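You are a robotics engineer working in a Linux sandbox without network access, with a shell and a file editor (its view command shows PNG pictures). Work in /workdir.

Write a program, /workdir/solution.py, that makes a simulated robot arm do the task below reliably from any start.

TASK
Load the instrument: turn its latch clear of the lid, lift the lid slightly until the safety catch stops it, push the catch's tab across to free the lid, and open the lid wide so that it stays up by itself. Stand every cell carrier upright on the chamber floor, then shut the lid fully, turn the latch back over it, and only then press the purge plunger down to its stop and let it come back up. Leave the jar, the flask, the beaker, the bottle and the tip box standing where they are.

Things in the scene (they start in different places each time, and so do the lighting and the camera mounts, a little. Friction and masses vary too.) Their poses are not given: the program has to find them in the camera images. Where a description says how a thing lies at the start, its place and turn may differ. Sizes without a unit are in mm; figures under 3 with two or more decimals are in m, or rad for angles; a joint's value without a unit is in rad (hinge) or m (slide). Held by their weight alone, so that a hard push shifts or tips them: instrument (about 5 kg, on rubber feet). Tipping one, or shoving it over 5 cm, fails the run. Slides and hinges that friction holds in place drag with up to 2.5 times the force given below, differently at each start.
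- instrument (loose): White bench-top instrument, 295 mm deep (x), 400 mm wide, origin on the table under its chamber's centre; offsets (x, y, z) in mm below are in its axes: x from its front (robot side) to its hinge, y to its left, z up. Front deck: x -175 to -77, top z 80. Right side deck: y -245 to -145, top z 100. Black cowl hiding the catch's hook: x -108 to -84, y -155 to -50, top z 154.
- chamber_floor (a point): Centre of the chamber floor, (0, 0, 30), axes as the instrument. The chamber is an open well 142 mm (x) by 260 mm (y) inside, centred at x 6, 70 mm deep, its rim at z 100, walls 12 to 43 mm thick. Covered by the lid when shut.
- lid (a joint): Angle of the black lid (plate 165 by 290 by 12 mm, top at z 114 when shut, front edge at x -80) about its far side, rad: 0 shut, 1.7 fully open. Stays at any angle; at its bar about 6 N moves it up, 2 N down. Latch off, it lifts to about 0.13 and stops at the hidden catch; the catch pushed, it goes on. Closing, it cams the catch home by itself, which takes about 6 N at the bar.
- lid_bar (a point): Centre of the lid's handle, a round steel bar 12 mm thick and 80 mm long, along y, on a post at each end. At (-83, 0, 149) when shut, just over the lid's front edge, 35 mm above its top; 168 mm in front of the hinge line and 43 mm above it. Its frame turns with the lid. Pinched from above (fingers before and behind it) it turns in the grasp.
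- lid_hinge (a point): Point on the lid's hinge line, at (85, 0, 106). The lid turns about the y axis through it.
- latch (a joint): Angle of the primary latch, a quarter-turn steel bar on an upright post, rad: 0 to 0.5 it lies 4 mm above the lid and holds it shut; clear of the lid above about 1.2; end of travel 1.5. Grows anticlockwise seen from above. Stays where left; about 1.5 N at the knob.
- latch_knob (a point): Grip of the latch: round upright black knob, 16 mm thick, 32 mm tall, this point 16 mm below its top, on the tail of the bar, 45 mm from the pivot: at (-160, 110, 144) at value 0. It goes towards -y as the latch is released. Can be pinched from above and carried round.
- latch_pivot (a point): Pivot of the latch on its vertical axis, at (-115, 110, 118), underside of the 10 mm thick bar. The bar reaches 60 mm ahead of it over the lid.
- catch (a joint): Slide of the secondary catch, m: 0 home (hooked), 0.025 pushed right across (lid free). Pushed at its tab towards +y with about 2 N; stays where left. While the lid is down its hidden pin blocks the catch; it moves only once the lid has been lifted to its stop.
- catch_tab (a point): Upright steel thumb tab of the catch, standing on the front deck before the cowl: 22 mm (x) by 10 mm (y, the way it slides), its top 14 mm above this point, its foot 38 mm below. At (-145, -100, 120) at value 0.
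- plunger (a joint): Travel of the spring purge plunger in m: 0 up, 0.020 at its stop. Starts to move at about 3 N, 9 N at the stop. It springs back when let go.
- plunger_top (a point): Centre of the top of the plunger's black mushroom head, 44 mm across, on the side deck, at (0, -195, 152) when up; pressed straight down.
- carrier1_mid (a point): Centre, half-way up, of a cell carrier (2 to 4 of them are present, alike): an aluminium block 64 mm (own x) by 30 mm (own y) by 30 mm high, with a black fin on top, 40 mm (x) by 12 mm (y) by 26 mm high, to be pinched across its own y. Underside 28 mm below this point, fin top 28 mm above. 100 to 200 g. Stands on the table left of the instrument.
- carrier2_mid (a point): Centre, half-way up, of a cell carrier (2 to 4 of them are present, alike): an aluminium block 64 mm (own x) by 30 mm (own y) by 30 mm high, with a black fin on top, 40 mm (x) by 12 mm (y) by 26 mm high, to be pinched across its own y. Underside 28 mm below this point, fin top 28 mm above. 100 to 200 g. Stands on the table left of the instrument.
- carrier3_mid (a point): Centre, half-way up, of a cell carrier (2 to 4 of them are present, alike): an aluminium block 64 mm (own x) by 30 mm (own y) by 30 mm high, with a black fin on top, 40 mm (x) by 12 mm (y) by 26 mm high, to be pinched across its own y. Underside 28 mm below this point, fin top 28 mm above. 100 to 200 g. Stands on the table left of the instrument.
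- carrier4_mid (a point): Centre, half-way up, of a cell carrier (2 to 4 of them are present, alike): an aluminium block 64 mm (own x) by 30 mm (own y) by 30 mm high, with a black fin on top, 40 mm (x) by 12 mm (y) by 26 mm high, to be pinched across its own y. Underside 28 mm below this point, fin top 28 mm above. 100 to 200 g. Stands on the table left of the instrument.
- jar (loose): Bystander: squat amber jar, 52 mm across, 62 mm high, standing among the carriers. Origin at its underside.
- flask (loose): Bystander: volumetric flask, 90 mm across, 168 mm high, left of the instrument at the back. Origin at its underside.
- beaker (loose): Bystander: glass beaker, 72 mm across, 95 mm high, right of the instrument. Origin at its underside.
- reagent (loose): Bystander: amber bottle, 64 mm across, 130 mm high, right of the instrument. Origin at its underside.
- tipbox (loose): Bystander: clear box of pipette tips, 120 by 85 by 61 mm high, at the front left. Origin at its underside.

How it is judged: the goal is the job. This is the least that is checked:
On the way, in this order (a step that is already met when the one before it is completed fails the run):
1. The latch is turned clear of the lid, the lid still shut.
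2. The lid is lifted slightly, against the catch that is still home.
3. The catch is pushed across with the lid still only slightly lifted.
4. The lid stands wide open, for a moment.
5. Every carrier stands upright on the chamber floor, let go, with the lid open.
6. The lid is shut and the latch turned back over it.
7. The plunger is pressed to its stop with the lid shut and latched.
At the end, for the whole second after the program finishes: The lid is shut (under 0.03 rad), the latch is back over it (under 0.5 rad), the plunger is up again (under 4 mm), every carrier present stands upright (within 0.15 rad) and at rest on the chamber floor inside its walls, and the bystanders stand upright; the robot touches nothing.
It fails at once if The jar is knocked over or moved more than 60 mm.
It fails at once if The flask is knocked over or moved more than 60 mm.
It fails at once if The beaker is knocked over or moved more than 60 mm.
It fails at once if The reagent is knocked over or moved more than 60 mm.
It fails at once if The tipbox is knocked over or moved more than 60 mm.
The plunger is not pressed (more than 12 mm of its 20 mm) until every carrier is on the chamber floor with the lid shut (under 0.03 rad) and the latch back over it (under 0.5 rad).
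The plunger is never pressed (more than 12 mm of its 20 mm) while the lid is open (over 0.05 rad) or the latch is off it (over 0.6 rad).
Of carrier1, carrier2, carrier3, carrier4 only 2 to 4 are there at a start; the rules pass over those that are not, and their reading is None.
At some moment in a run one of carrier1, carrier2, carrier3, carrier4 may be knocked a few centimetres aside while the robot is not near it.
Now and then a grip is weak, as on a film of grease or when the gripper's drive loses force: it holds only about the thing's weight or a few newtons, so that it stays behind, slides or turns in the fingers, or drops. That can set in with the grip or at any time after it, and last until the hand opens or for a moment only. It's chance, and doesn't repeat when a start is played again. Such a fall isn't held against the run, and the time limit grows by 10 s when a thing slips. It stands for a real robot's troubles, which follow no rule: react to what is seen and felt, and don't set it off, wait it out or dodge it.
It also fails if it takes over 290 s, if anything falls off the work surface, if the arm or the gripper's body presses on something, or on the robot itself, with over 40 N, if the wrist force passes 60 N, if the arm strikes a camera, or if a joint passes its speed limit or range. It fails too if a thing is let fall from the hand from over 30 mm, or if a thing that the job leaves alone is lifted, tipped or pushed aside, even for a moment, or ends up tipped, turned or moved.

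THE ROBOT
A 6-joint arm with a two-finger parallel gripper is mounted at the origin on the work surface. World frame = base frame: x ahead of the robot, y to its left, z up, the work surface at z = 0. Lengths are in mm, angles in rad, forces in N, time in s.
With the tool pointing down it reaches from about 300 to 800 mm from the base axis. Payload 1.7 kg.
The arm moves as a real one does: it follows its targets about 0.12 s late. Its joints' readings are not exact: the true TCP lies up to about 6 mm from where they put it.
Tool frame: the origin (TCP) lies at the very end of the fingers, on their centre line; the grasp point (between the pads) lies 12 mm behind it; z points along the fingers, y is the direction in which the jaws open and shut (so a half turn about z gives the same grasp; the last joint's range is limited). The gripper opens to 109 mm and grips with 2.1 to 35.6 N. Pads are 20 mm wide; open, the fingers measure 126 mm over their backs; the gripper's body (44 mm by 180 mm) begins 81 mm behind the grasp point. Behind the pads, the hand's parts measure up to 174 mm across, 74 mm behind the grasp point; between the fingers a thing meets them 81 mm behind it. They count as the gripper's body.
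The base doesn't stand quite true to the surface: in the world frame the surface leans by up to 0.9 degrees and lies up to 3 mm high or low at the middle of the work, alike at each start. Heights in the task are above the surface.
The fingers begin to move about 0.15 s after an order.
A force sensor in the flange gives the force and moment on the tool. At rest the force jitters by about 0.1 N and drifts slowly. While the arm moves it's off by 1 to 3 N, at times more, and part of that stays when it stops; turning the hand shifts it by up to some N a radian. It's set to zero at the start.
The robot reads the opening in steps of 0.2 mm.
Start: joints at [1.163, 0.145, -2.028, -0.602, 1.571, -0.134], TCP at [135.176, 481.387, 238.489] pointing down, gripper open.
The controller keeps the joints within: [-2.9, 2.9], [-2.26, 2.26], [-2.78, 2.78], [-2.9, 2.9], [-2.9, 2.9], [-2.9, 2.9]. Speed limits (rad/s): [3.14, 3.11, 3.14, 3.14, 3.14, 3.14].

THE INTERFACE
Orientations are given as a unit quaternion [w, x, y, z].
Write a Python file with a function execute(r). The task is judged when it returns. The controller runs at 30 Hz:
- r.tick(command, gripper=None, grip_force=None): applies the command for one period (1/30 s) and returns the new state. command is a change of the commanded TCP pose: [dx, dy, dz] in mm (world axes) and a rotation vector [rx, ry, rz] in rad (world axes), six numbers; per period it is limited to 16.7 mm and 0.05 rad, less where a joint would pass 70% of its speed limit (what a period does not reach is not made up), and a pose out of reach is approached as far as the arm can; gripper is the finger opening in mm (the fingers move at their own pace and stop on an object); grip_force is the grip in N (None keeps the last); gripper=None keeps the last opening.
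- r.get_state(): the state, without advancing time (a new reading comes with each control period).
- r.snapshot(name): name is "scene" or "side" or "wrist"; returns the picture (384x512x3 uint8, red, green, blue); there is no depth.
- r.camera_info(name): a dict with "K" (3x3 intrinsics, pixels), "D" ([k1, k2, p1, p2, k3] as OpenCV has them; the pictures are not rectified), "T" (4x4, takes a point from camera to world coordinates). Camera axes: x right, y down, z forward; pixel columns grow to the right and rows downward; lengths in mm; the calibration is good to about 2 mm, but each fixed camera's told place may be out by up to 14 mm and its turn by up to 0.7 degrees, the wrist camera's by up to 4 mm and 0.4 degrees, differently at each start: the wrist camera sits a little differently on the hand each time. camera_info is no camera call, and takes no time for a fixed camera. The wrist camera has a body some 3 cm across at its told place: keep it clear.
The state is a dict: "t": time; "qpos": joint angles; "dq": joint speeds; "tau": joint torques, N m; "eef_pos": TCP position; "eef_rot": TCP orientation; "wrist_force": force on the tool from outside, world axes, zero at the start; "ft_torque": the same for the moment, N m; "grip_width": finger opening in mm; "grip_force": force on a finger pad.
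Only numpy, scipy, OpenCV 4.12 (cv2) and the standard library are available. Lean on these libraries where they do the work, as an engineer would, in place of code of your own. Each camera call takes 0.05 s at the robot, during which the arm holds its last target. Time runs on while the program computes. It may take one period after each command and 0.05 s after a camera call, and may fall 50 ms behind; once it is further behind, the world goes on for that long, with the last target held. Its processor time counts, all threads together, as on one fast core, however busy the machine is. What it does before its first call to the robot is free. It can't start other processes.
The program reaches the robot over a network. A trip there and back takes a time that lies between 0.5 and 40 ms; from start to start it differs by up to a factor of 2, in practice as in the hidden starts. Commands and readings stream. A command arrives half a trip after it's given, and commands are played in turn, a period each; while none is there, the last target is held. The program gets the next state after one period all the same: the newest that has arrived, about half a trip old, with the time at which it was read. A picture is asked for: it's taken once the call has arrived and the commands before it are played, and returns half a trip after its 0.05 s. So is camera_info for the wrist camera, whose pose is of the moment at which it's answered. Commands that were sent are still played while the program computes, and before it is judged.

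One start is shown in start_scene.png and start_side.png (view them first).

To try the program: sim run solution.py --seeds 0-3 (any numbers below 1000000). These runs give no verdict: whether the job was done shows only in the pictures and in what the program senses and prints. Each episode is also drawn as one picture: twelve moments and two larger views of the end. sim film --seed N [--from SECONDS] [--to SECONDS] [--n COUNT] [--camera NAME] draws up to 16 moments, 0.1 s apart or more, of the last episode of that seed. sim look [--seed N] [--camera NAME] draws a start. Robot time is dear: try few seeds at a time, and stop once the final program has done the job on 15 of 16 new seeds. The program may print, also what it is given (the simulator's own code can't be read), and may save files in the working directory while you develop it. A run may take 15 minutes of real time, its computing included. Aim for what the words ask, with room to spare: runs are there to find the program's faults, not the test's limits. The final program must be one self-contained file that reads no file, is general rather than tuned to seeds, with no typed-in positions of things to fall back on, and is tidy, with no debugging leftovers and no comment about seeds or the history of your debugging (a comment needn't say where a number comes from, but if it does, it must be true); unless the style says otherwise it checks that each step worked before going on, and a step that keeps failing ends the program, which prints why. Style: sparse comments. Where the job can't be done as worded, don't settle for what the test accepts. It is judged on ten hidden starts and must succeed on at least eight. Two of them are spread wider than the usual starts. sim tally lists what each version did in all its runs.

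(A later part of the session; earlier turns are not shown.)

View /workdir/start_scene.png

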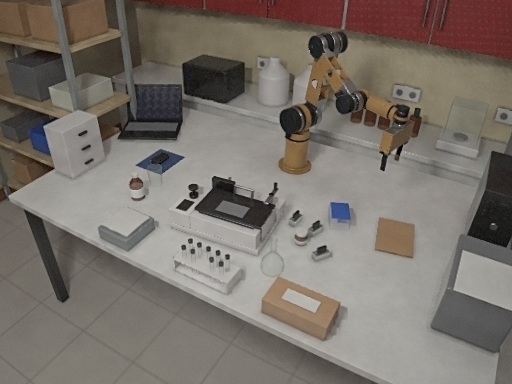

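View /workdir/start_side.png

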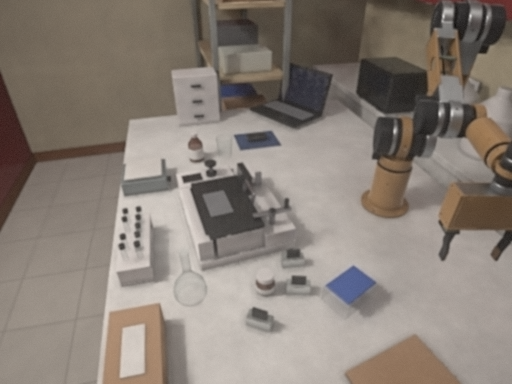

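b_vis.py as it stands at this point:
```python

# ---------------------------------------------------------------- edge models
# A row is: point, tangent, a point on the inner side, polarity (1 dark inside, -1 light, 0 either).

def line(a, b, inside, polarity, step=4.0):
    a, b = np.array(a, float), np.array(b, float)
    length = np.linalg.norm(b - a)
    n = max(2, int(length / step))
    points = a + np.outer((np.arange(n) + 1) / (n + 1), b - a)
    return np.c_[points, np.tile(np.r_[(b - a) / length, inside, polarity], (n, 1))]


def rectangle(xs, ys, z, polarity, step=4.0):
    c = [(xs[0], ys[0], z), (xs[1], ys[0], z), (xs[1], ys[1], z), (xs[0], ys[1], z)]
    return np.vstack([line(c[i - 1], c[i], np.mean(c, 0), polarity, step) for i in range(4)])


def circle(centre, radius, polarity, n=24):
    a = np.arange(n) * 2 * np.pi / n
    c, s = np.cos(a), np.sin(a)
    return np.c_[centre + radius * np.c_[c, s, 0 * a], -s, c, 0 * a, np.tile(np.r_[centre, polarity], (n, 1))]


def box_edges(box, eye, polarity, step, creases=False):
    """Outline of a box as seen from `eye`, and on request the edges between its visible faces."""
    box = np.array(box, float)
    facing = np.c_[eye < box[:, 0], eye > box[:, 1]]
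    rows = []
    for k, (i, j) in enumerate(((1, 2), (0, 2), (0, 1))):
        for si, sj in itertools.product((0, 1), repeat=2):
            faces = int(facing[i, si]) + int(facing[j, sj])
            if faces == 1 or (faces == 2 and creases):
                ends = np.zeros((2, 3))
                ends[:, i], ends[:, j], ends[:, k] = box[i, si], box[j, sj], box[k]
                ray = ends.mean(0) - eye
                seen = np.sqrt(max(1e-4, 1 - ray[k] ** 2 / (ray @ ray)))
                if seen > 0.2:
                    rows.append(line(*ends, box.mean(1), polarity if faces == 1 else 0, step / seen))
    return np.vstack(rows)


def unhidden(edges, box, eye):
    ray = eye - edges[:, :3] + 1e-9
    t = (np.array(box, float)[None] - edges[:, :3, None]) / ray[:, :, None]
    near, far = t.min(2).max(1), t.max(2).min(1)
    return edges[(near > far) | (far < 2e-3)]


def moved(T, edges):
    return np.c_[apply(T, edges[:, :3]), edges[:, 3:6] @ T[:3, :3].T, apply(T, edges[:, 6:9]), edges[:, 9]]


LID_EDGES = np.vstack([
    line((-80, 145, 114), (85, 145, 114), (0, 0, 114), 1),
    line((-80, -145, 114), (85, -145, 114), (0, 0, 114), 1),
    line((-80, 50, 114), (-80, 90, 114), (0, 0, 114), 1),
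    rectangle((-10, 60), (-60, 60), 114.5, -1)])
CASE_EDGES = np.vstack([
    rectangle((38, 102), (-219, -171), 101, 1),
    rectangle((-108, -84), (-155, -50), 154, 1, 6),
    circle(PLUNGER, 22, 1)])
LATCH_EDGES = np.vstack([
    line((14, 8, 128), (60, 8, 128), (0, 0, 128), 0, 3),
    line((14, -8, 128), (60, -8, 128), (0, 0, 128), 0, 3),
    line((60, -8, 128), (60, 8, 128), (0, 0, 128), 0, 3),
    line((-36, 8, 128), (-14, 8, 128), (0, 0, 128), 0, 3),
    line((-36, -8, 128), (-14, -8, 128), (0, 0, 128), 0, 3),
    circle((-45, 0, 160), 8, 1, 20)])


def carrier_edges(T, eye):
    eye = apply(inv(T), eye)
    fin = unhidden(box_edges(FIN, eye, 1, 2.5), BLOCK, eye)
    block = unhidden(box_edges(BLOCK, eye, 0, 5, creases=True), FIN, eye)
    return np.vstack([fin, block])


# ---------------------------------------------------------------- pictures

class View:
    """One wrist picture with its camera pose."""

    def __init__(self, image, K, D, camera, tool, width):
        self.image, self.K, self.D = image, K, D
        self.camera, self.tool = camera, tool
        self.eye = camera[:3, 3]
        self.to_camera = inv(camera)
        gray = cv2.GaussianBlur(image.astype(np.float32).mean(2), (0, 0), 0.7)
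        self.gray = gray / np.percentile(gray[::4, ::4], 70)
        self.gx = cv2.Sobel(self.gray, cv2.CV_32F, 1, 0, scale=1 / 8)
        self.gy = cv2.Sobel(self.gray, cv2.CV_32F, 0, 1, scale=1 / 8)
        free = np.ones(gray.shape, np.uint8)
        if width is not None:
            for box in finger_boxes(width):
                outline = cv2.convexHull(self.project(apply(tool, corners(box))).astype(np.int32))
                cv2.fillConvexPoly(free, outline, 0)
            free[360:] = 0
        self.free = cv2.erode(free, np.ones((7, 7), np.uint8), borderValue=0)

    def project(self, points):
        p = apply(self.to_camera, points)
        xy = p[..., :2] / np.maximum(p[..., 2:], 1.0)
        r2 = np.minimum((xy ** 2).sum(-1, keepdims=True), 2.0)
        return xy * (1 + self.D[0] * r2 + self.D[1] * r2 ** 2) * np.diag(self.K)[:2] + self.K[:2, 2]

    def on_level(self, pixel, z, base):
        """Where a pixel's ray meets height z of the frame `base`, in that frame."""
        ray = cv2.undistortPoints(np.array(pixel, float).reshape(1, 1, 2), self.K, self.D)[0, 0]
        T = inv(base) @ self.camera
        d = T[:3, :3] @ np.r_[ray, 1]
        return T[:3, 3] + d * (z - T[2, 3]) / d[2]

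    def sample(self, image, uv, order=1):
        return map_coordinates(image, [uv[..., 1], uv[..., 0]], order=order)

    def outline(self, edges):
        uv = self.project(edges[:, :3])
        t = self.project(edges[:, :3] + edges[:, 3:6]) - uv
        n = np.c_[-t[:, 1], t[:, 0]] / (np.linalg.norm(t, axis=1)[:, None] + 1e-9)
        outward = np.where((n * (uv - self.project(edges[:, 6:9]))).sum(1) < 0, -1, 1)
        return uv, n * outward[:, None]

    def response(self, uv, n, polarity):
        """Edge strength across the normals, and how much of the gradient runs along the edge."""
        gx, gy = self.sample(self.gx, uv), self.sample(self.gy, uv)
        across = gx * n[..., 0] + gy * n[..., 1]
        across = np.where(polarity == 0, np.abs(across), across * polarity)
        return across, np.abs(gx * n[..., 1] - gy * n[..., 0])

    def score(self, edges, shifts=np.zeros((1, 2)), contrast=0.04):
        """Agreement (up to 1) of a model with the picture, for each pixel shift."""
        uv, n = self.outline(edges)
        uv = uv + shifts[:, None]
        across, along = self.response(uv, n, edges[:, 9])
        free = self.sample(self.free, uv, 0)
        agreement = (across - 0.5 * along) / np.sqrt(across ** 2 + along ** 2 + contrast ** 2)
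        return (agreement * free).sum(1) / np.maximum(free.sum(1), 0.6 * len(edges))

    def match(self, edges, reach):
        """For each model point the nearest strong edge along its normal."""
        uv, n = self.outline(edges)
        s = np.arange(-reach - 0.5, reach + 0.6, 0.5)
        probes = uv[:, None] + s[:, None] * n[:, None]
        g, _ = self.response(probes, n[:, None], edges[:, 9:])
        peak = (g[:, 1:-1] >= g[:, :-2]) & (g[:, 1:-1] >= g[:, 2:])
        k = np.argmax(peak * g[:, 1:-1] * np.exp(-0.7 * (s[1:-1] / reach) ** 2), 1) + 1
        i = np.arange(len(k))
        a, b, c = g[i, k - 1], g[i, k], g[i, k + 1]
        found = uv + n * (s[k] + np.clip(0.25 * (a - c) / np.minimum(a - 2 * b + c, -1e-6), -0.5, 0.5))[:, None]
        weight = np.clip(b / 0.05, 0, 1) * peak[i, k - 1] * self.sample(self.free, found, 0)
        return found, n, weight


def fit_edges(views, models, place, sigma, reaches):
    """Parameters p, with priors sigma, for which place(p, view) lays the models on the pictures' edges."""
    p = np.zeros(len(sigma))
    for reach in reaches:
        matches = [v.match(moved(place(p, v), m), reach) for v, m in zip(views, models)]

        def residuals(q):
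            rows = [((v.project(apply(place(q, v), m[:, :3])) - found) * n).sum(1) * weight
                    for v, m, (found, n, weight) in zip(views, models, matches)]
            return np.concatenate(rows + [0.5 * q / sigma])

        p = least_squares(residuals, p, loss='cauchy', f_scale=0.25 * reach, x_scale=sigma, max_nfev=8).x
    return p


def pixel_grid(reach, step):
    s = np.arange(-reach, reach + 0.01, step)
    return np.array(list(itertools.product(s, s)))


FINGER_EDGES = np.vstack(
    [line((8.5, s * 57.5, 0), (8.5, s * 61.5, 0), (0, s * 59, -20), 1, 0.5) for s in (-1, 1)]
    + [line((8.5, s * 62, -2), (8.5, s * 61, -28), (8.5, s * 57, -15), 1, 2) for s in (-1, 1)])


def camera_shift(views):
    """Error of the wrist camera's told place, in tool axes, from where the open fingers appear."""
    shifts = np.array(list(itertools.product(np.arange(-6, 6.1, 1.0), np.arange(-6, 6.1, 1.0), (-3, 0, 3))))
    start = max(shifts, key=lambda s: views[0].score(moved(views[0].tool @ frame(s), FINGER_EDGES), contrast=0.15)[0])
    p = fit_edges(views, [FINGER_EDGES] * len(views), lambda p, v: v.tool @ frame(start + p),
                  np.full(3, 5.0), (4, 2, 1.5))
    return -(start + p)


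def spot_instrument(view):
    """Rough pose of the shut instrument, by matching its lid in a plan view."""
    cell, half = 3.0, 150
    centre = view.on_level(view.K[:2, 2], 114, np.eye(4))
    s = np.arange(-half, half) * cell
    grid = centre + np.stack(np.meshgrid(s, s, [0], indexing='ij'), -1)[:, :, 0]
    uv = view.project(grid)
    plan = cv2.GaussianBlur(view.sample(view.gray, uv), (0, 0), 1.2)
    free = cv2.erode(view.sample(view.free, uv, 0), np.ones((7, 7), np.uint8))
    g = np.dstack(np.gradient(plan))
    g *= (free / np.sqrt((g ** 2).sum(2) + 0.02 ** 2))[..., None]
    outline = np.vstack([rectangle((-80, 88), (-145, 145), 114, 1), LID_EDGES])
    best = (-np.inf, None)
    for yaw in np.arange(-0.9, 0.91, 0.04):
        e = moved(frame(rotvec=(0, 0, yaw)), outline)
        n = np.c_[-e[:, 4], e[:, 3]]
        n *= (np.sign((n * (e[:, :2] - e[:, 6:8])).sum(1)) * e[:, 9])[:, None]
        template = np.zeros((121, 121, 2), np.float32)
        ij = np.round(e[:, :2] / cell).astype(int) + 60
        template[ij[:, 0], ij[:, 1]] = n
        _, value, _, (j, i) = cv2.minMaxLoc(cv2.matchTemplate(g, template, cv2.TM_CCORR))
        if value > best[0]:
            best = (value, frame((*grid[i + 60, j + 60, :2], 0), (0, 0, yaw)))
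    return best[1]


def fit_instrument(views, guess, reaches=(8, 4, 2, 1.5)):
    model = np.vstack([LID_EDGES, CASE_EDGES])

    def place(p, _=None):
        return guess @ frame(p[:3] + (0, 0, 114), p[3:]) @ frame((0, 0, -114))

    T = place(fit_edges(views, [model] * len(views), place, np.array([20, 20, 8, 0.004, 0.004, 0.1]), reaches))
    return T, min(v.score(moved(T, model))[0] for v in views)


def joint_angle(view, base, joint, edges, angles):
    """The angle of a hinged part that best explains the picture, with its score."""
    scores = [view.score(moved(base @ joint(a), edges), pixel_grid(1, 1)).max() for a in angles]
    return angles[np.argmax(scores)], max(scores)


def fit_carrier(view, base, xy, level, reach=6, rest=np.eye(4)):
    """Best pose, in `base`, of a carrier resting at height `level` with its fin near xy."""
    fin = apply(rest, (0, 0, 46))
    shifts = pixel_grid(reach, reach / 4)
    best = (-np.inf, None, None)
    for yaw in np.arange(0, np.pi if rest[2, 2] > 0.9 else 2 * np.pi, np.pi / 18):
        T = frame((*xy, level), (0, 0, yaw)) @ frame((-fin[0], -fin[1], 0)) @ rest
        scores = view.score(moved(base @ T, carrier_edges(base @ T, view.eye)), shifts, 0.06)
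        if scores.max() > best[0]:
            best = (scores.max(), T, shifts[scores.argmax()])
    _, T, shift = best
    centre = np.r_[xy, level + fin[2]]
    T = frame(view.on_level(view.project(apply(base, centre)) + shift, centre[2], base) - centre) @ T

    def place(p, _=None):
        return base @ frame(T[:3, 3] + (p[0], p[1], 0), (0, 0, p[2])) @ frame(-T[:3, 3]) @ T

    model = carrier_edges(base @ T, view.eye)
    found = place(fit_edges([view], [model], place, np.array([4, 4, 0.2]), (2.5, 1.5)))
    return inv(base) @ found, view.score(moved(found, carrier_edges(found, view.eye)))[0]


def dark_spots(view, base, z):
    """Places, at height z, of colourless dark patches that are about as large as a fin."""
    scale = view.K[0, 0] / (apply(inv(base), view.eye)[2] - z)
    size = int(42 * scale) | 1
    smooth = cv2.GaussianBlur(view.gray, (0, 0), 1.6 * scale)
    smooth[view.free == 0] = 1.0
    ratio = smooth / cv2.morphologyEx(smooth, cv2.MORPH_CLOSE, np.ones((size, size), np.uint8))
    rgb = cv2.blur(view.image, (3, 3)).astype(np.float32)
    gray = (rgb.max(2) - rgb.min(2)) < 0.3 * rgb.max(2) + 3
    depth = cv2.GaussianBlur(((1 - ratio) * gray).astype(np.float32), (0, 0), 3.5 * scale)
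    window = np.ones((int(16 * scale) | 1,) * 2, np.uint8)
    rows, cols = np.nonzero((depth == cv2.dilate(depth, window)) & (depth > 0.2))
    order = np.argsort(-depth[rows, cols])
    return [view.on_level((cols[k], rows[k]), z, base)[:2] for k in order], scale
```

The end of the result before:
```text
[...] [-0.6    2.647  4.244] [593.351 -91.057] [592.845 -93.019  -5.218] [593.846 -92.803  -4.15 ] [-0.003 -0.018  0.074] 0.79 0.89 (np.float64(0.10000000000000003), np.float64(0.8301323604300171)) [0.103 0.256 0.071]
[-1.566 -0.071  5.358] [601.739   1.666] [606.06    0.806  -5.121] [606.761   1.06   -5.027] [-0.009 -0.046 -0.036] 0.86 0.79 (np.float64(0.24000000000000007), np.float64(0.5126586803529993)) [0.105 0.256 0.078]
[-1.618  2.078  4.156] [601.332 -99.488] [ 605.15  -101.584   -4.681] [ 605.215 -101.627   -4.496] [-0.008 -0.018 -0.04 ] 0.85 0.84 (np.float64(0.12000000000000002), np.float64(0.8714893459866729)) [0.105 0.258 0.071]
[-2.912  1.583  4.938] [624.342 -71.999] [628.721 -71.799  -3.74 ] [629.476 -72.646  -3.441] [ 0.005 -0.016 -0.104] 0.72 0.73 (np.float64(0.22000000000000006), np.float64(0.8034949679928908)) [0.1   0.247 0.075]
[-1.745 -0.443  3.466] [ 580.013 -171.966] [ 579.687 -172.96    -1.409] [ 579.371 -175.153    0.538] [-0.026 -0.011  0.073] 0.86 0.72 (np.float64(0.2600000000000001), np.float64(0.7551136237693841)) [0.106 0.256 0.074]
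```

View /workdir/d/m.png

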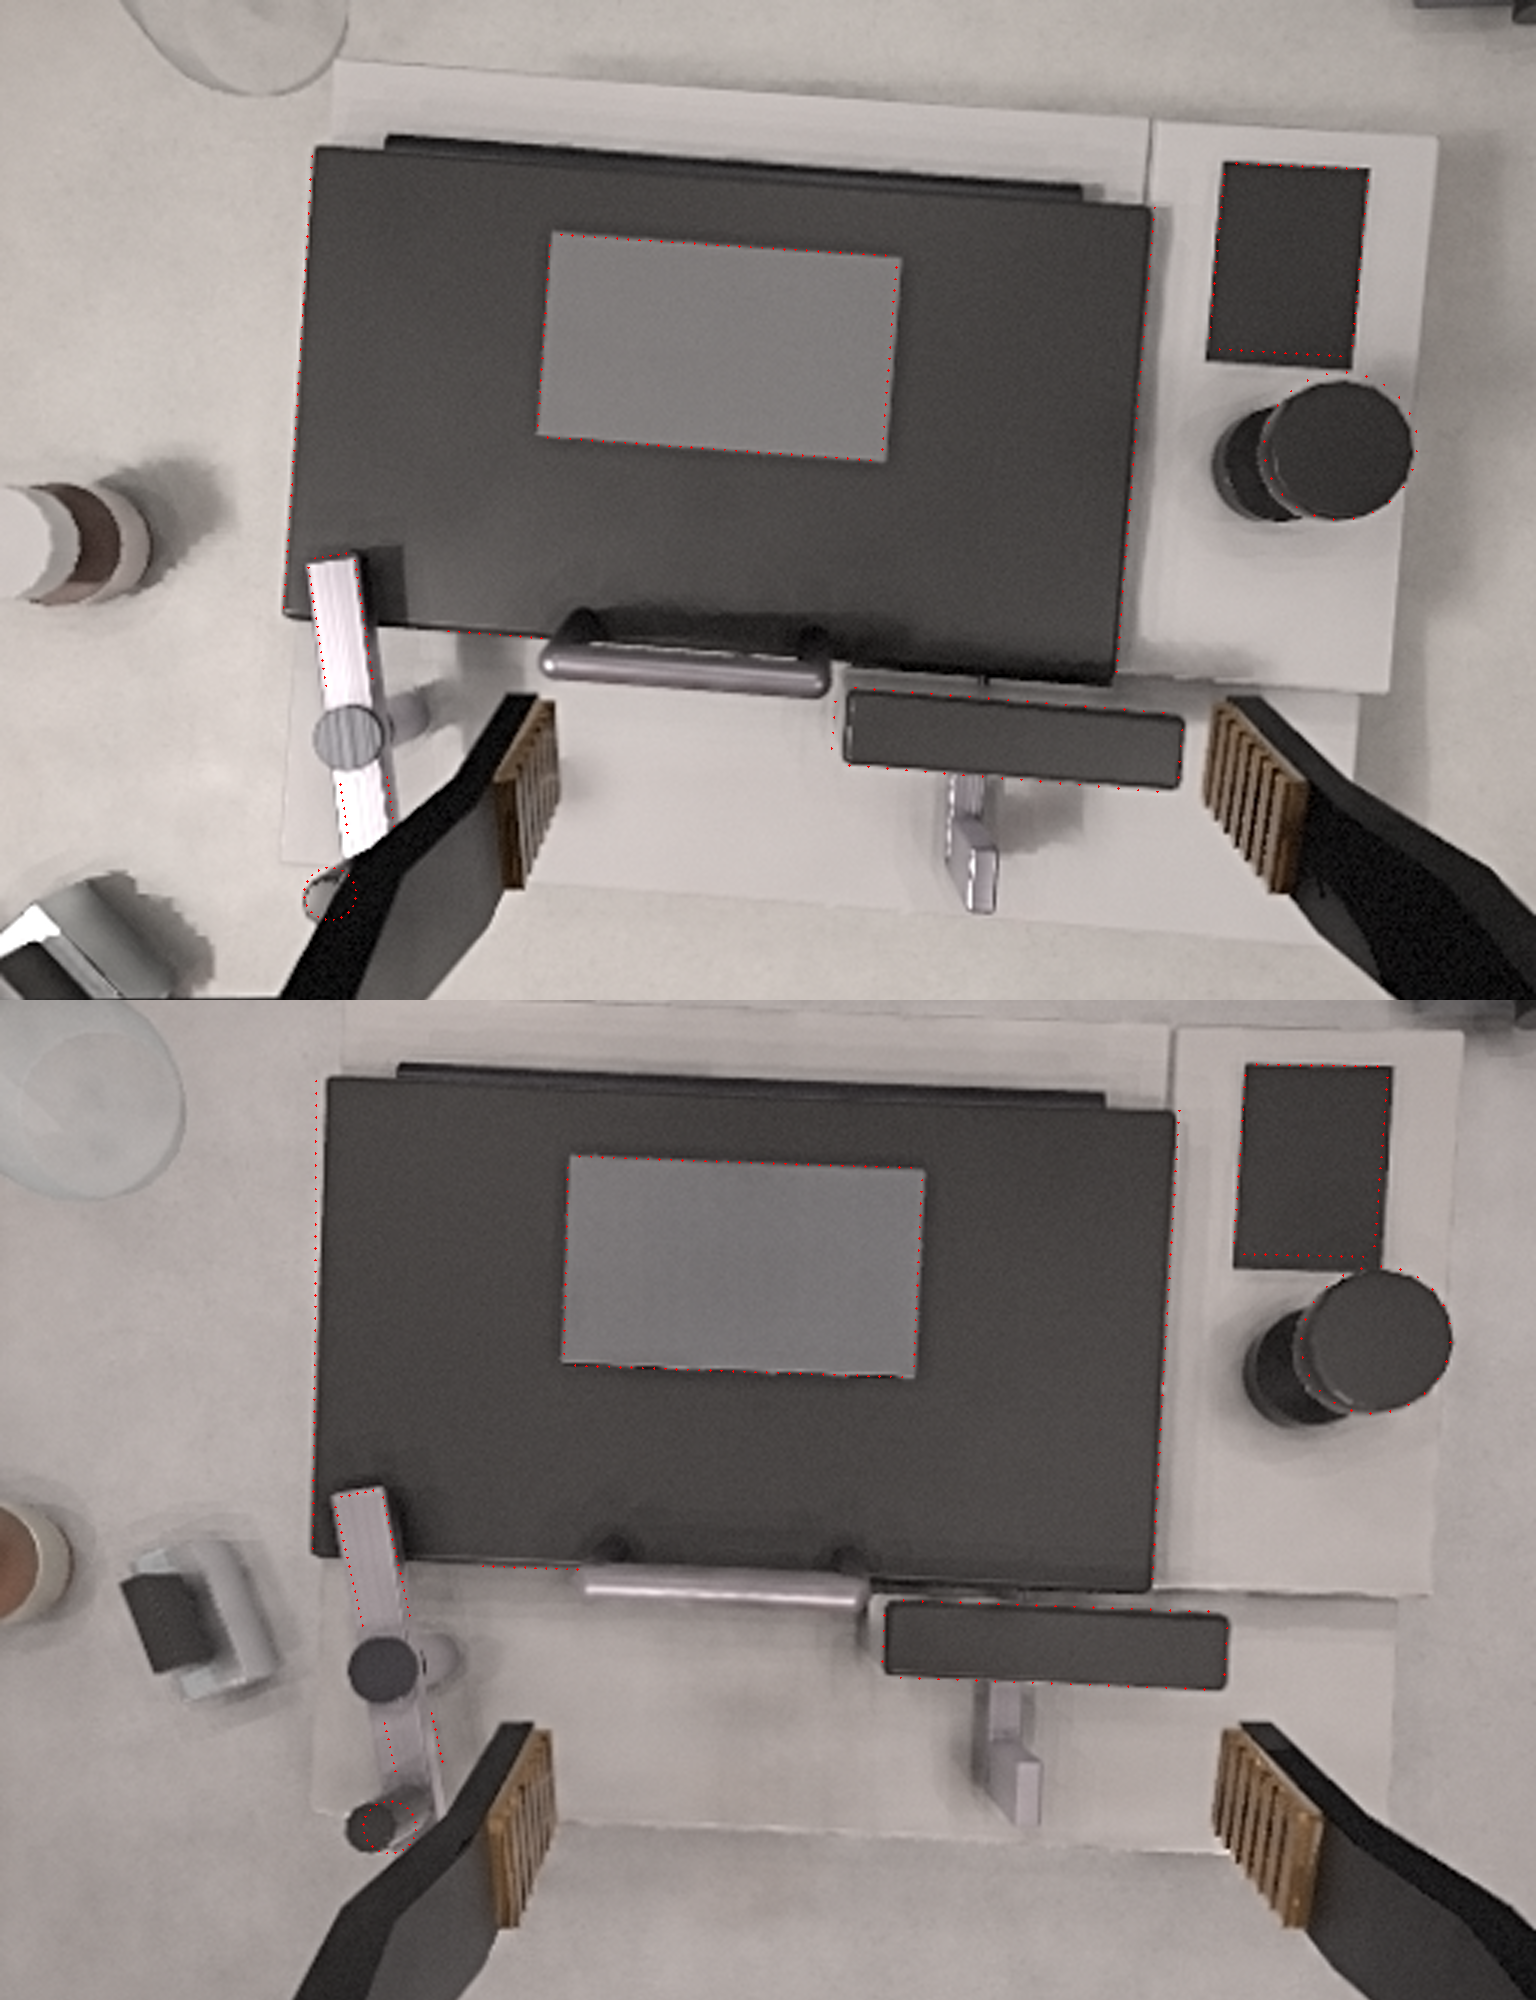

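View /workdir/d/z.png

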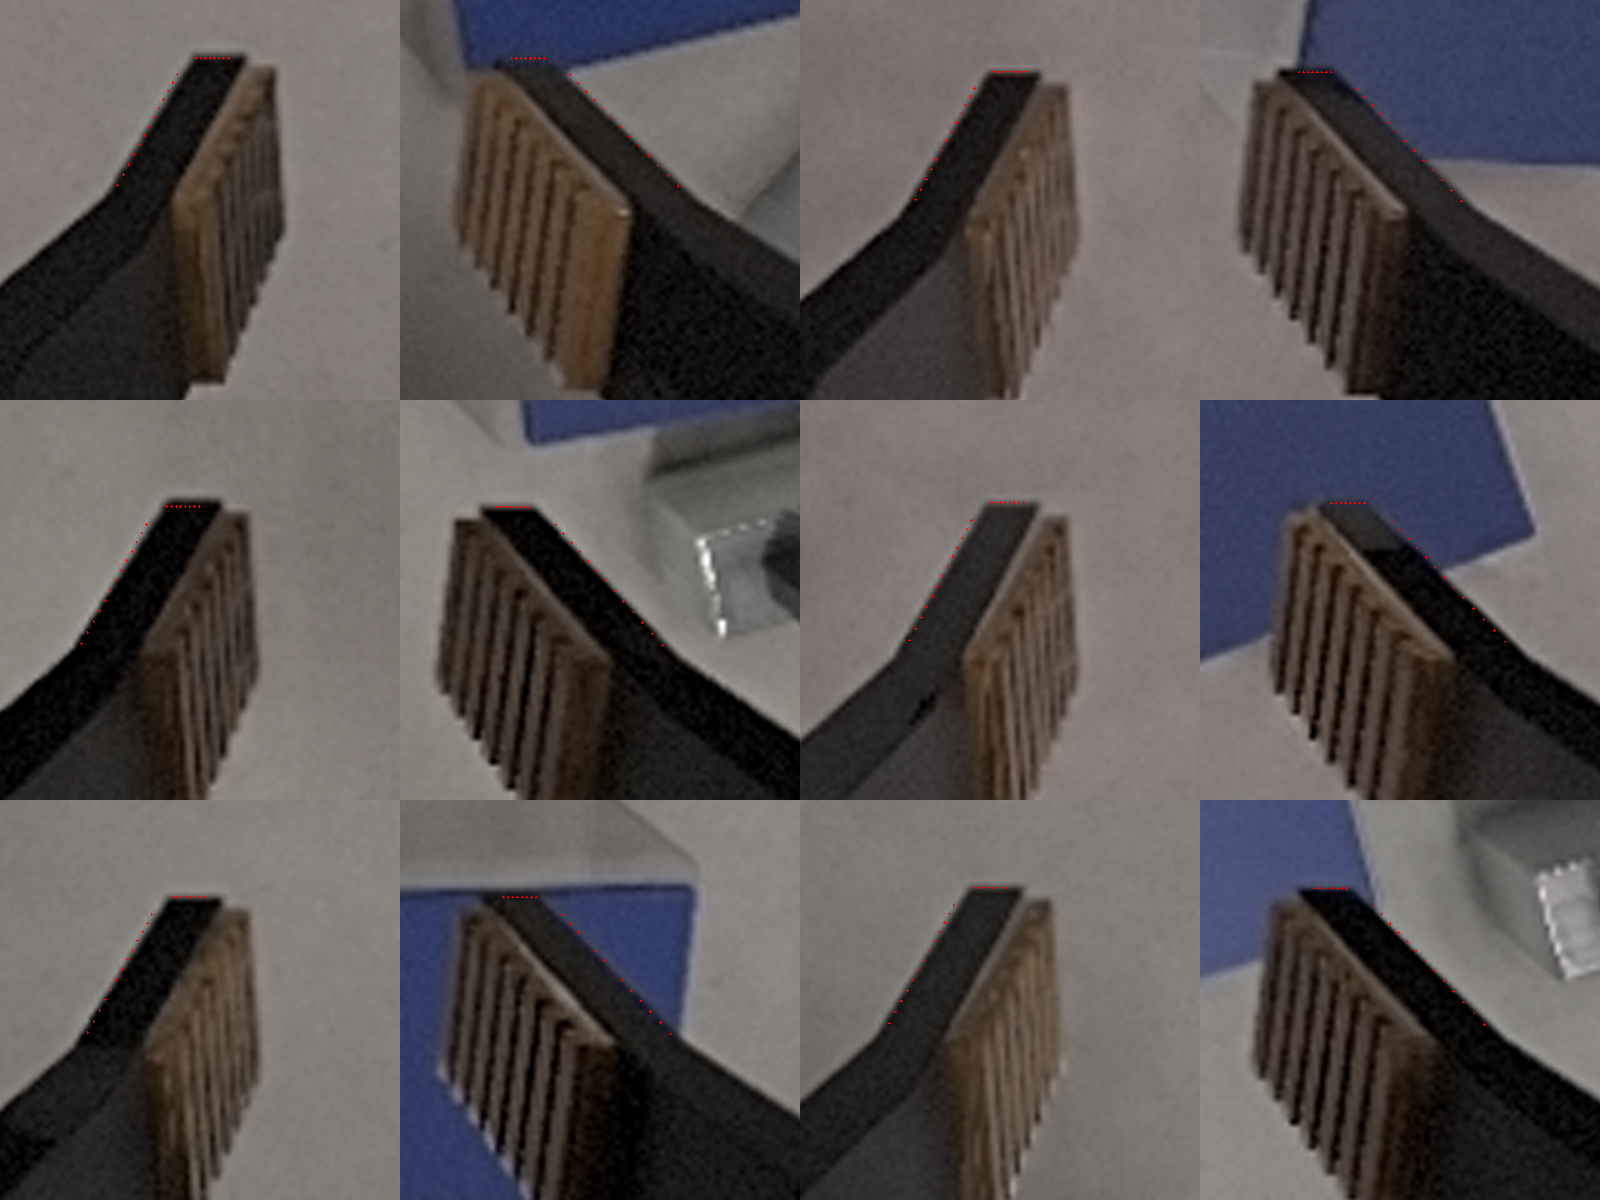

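```bash
cd /workdir; python3 - <<'E'
s=open('b_vis.py').read()
s=s.replace("""            return np.concatenate(rows + [0.5 * q / sigma])

        p = least_squares(residuals, p, loss='cauchy', f_scale=0.25 * reach, x_scale=sigma, max_nfev=8).x""",
"""            soft = 0.4 * reach
            return np.r_[soft * np.arctan(np.concatenate(rows) / soft), q / sigma]

        p = least_squares(residuals, p, x_scale=sigma, max_nfev=8).x""")
a=s.index("FINGER_EDGES =");b=s.index("def camera_shift")
s=s[:a]+"""FINGER_EDGES = np.vstack(
    [line((10.5, s * 58, 0), (10.5, s * 62.5, 0), (0, s * 60, -20), 1, 0.5) for s in (-1, 1)]
    + [line((10.5, s * 63, -2), (10.5, s * 63, -26), (10.5, s * 57, -15), 1, 2) for s in (-1, 1)])


"""+s[b:]
s=s.replace("rectangle((38, 102), (-219, -171), 101, 1)","rectangle((32, 102), (-220, -170), 101, 1)").replace("0.004, 0.004, 0.1","0.002, 0.002, 0.1")
open('b_vis.py','w').write(s)
E
cat > t2.py <<'E'
exec(open('off.py').read())
parts={'lidL':line((-80, 145, 114), (85, 145, 114), (0, 0, 114), 1),'lidR':line((-80, -145, 114), (85, -145, 114), (0, 0, 114), 1),'lidF':line((-80, 50, 114), (-80, 90, 114), (0, 0, 114), 1),
'lidB':np.vstack([line((85,s*128,114),(85,s*143,114),(0,0,114),1,2) for s in(1,-1)])}
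for nm,xs,ys,z,pol in (('lab',(-10,60),(-60,60),114.5,-1),('disp',(32,102),(-220,-170),101,1),('cowl',(-108,-84),(-155,-50),154,1)):
    c=[(xs[0], ys[0], z), (xs[1], ys[0], z), (xs[1], ys[1], z), (xs[0], ys[1], z)]
    for i,k in enumerate(('F','R','B','L')):parts[nm+k]=line(c[i-1],c[i],np.mean(c,0),pol)
res={k:[] for k in parts};fr=[]
for s in data:
    V=[mk(x) for x in s[2:5]];sh=camera_shift(V)
    m=moved(V[1].tool@frame(-sh),FINGER_EDGES);f,n,w=V[1].match(m,2);fr.append(((f-V[1].project(m[:,:3]))*n).sum(1))
    W=[mk(x,sh) for x in s[5:7]]
    T,sc=fit_instrument(W[:1],spot_instrument(W[0]));T2,sc2=fit_instrument(W[1:],T)
    print(sh,T[:3,3],T2[:3,3],Rotation.from_matrix(T[:3,:3]).as_rotvec(),Rotation.from_matrix(T2[:3,:3]).as_rotvec(),round(sc,2),round(sc2,2))
    for v,TT in zip(W,(T,T2)):
      for k,e in parts.items():
        m=moved(TT,e);f,n,w=v.match(m,4);r=((f-v.project(m[:,:3]))*n).sum(1)
        res[k].append(np.median(r[w>.5])*(v.eye[2]-e[0,2])/354 if (w>.5).sum()>3 else np.nan)
for k in res:print(k,round(np.nanmedian(res[k]),2),np.array(res[k]).round(1))
print(np.median(fr,0).round(1))
E
python3 t2.py
```

```text
[-0.488 -0.062 -3.091] [573.265  10.671  -1.145] [573.826   9.933  -1.098] [-0.002 -0.    -0.079] [-0.004 -0.001 -0.08 ] 0.8 0.76
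[ 1.383  0.593 -4.284] [ 604.374 -109.27     0.894] [ 605.682 -109.562    0.798] [-0.    -0.    -0.132] [-0.    -0.002 -0.134] 0.77 0.83
[3.216 2.295 0.005] [593.769 -91.892   0.553] [594.214 -92.182   1.098] [-0.    -0.     0.072] [-0.    -0.001  0.071] 0.76 0.87
[ 2.196 -0.48   1.598] [603.249   2.198  -1.059] [604.546   1.52   -1.212] [-0.001 -0.001 -0.047] [-0.003 -0.002 -0.049] 0.83 0.75
[2.212 1.729 0.188] [ 604.436 -100.405    0.638] [ 605.913 -100.48     0.695] [-0.    -0.001 -0.041] [-0.    -0.001 -0.039] 0.79 0.8
[0.84  1.235 1.069] [629.427 -71.488   1.957] [630.375 -72.735   1.629] [-0.001 -0.001 -0.109] [-0.002 -0.002 -0.112] 0.77 0.74
[ 1.966 -0.846 -0.246] [ 580.867 -171.767    4.002] [ 580.253 -171.696    6.889] [-0.    -0.001  0.072] [-0.001 -0.001  0.074] 0.82 0.74
lidL -0.17 [-0.2 -0.3 -0.1 -0.3 -0.1 -0.2 -0.2 -0.2 -0.2 -0.1 -0.1 -0.2 -0.  -0. ]
lidR -0.21 [-0.1 -0.1 -0.3 -0.1 -0.2 -0.1 -0.3 -0.4 -0.3 -0.1 -0.7 -0.7 -0.   nan]
lidF 0.4 [ nan  0.6  0.1  1.3 -0.2  0.2  0.   1.2  0.4  1.1  0.6  1.5 -0.7 -1.1]
lidB -0.85 [ 0.6 -0.7 -0.7 -1.5 -0.4 -0.9 -0.4 -1.2 -1.  -1.9 -1.3 -0.8 -0.7 -2.5]
labF -0.04 [ 0.2 -0.   0.1 -0.1  0.3 -0.   0.3 -0.  -0.1 -0.1 -0.1 -0.2  0.1 -0. ]
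labR 0.38 [-0.8 -0.4  0.4  0.9  0.6  0.9 -0.3 -0.1  0.3  0.7  0.4  0.3  0.9  0.3]
labB 0.29 [ 0.3  0.7  0.2  0.3  0.2  0.7  0.6  0.8  0.3  0.2  0.1  0.3 -0.1 -0.2]
labL 0.61 [1.7 1.7 0.3 0.3 0.6 0.3 1.6 1.6 0.7 0.6 0.5 0.6 0.4 0.5]
dispF -4.03 [-4.  -4.4 -4.   nan -4.2  nan -4.2 -4.3 -4.   nan -3.7 -4.  -4.   nan]
dispR 2.74 [1.9 2.7 3.5 nan 3.7 nan 2.  2.7 3.5 nan 1.9 nan nan nan]
dispB 4.95 [4.9 nan 4.9 nan 5.1 nan 5.2 nan 4.8 nan 5.  nan 4.6 nan]
dispL -1.24 [-1.  -1.2 -1.9  nan -1.8 -2.2 -0.9 -1.1 -1.9  nan -0.3 -0.1 -2.1  nan]
cowlF 0.11 [ 0.1  0.2 -0.2  0.4 -0.2 -0.1 -0.1  0.3  0.4  1.  -0.   0.3 -0.3  nan]
cowlR -0.14 [-0.3 -0.2  nan  nan -0.   nan -0.1  0.1  nan  nan  nan -0.1 -0.3  nan]
cowlB -0.54 [ 0.  -0.7 -1.  -1.1 -0.  -0.4 -0.5 -1.  -0.9 -2.  -0.4  2.9  0.4  nan]
cowlL 0.48 [ 0.4  0.2  0.7  0.6  0.8  0.8 -0.  -0.1  0.9  nan  0.6  0.4  nan -0.4]
[ 0.   0.   0.   0.   0.   0.   0.   0.   0.   0.1  0.   0.  -0.  -0.
 -0.  -0.  -0.  -0.  -0.1 -0.  -0.  -0.1 -0.  -0.1 -0.1 -0.   0.   0.
  0.1  0.1 -0.   0.   0.   0.  -0.1  0.   0.   0.   0.  -0.   0.   0.1]
```

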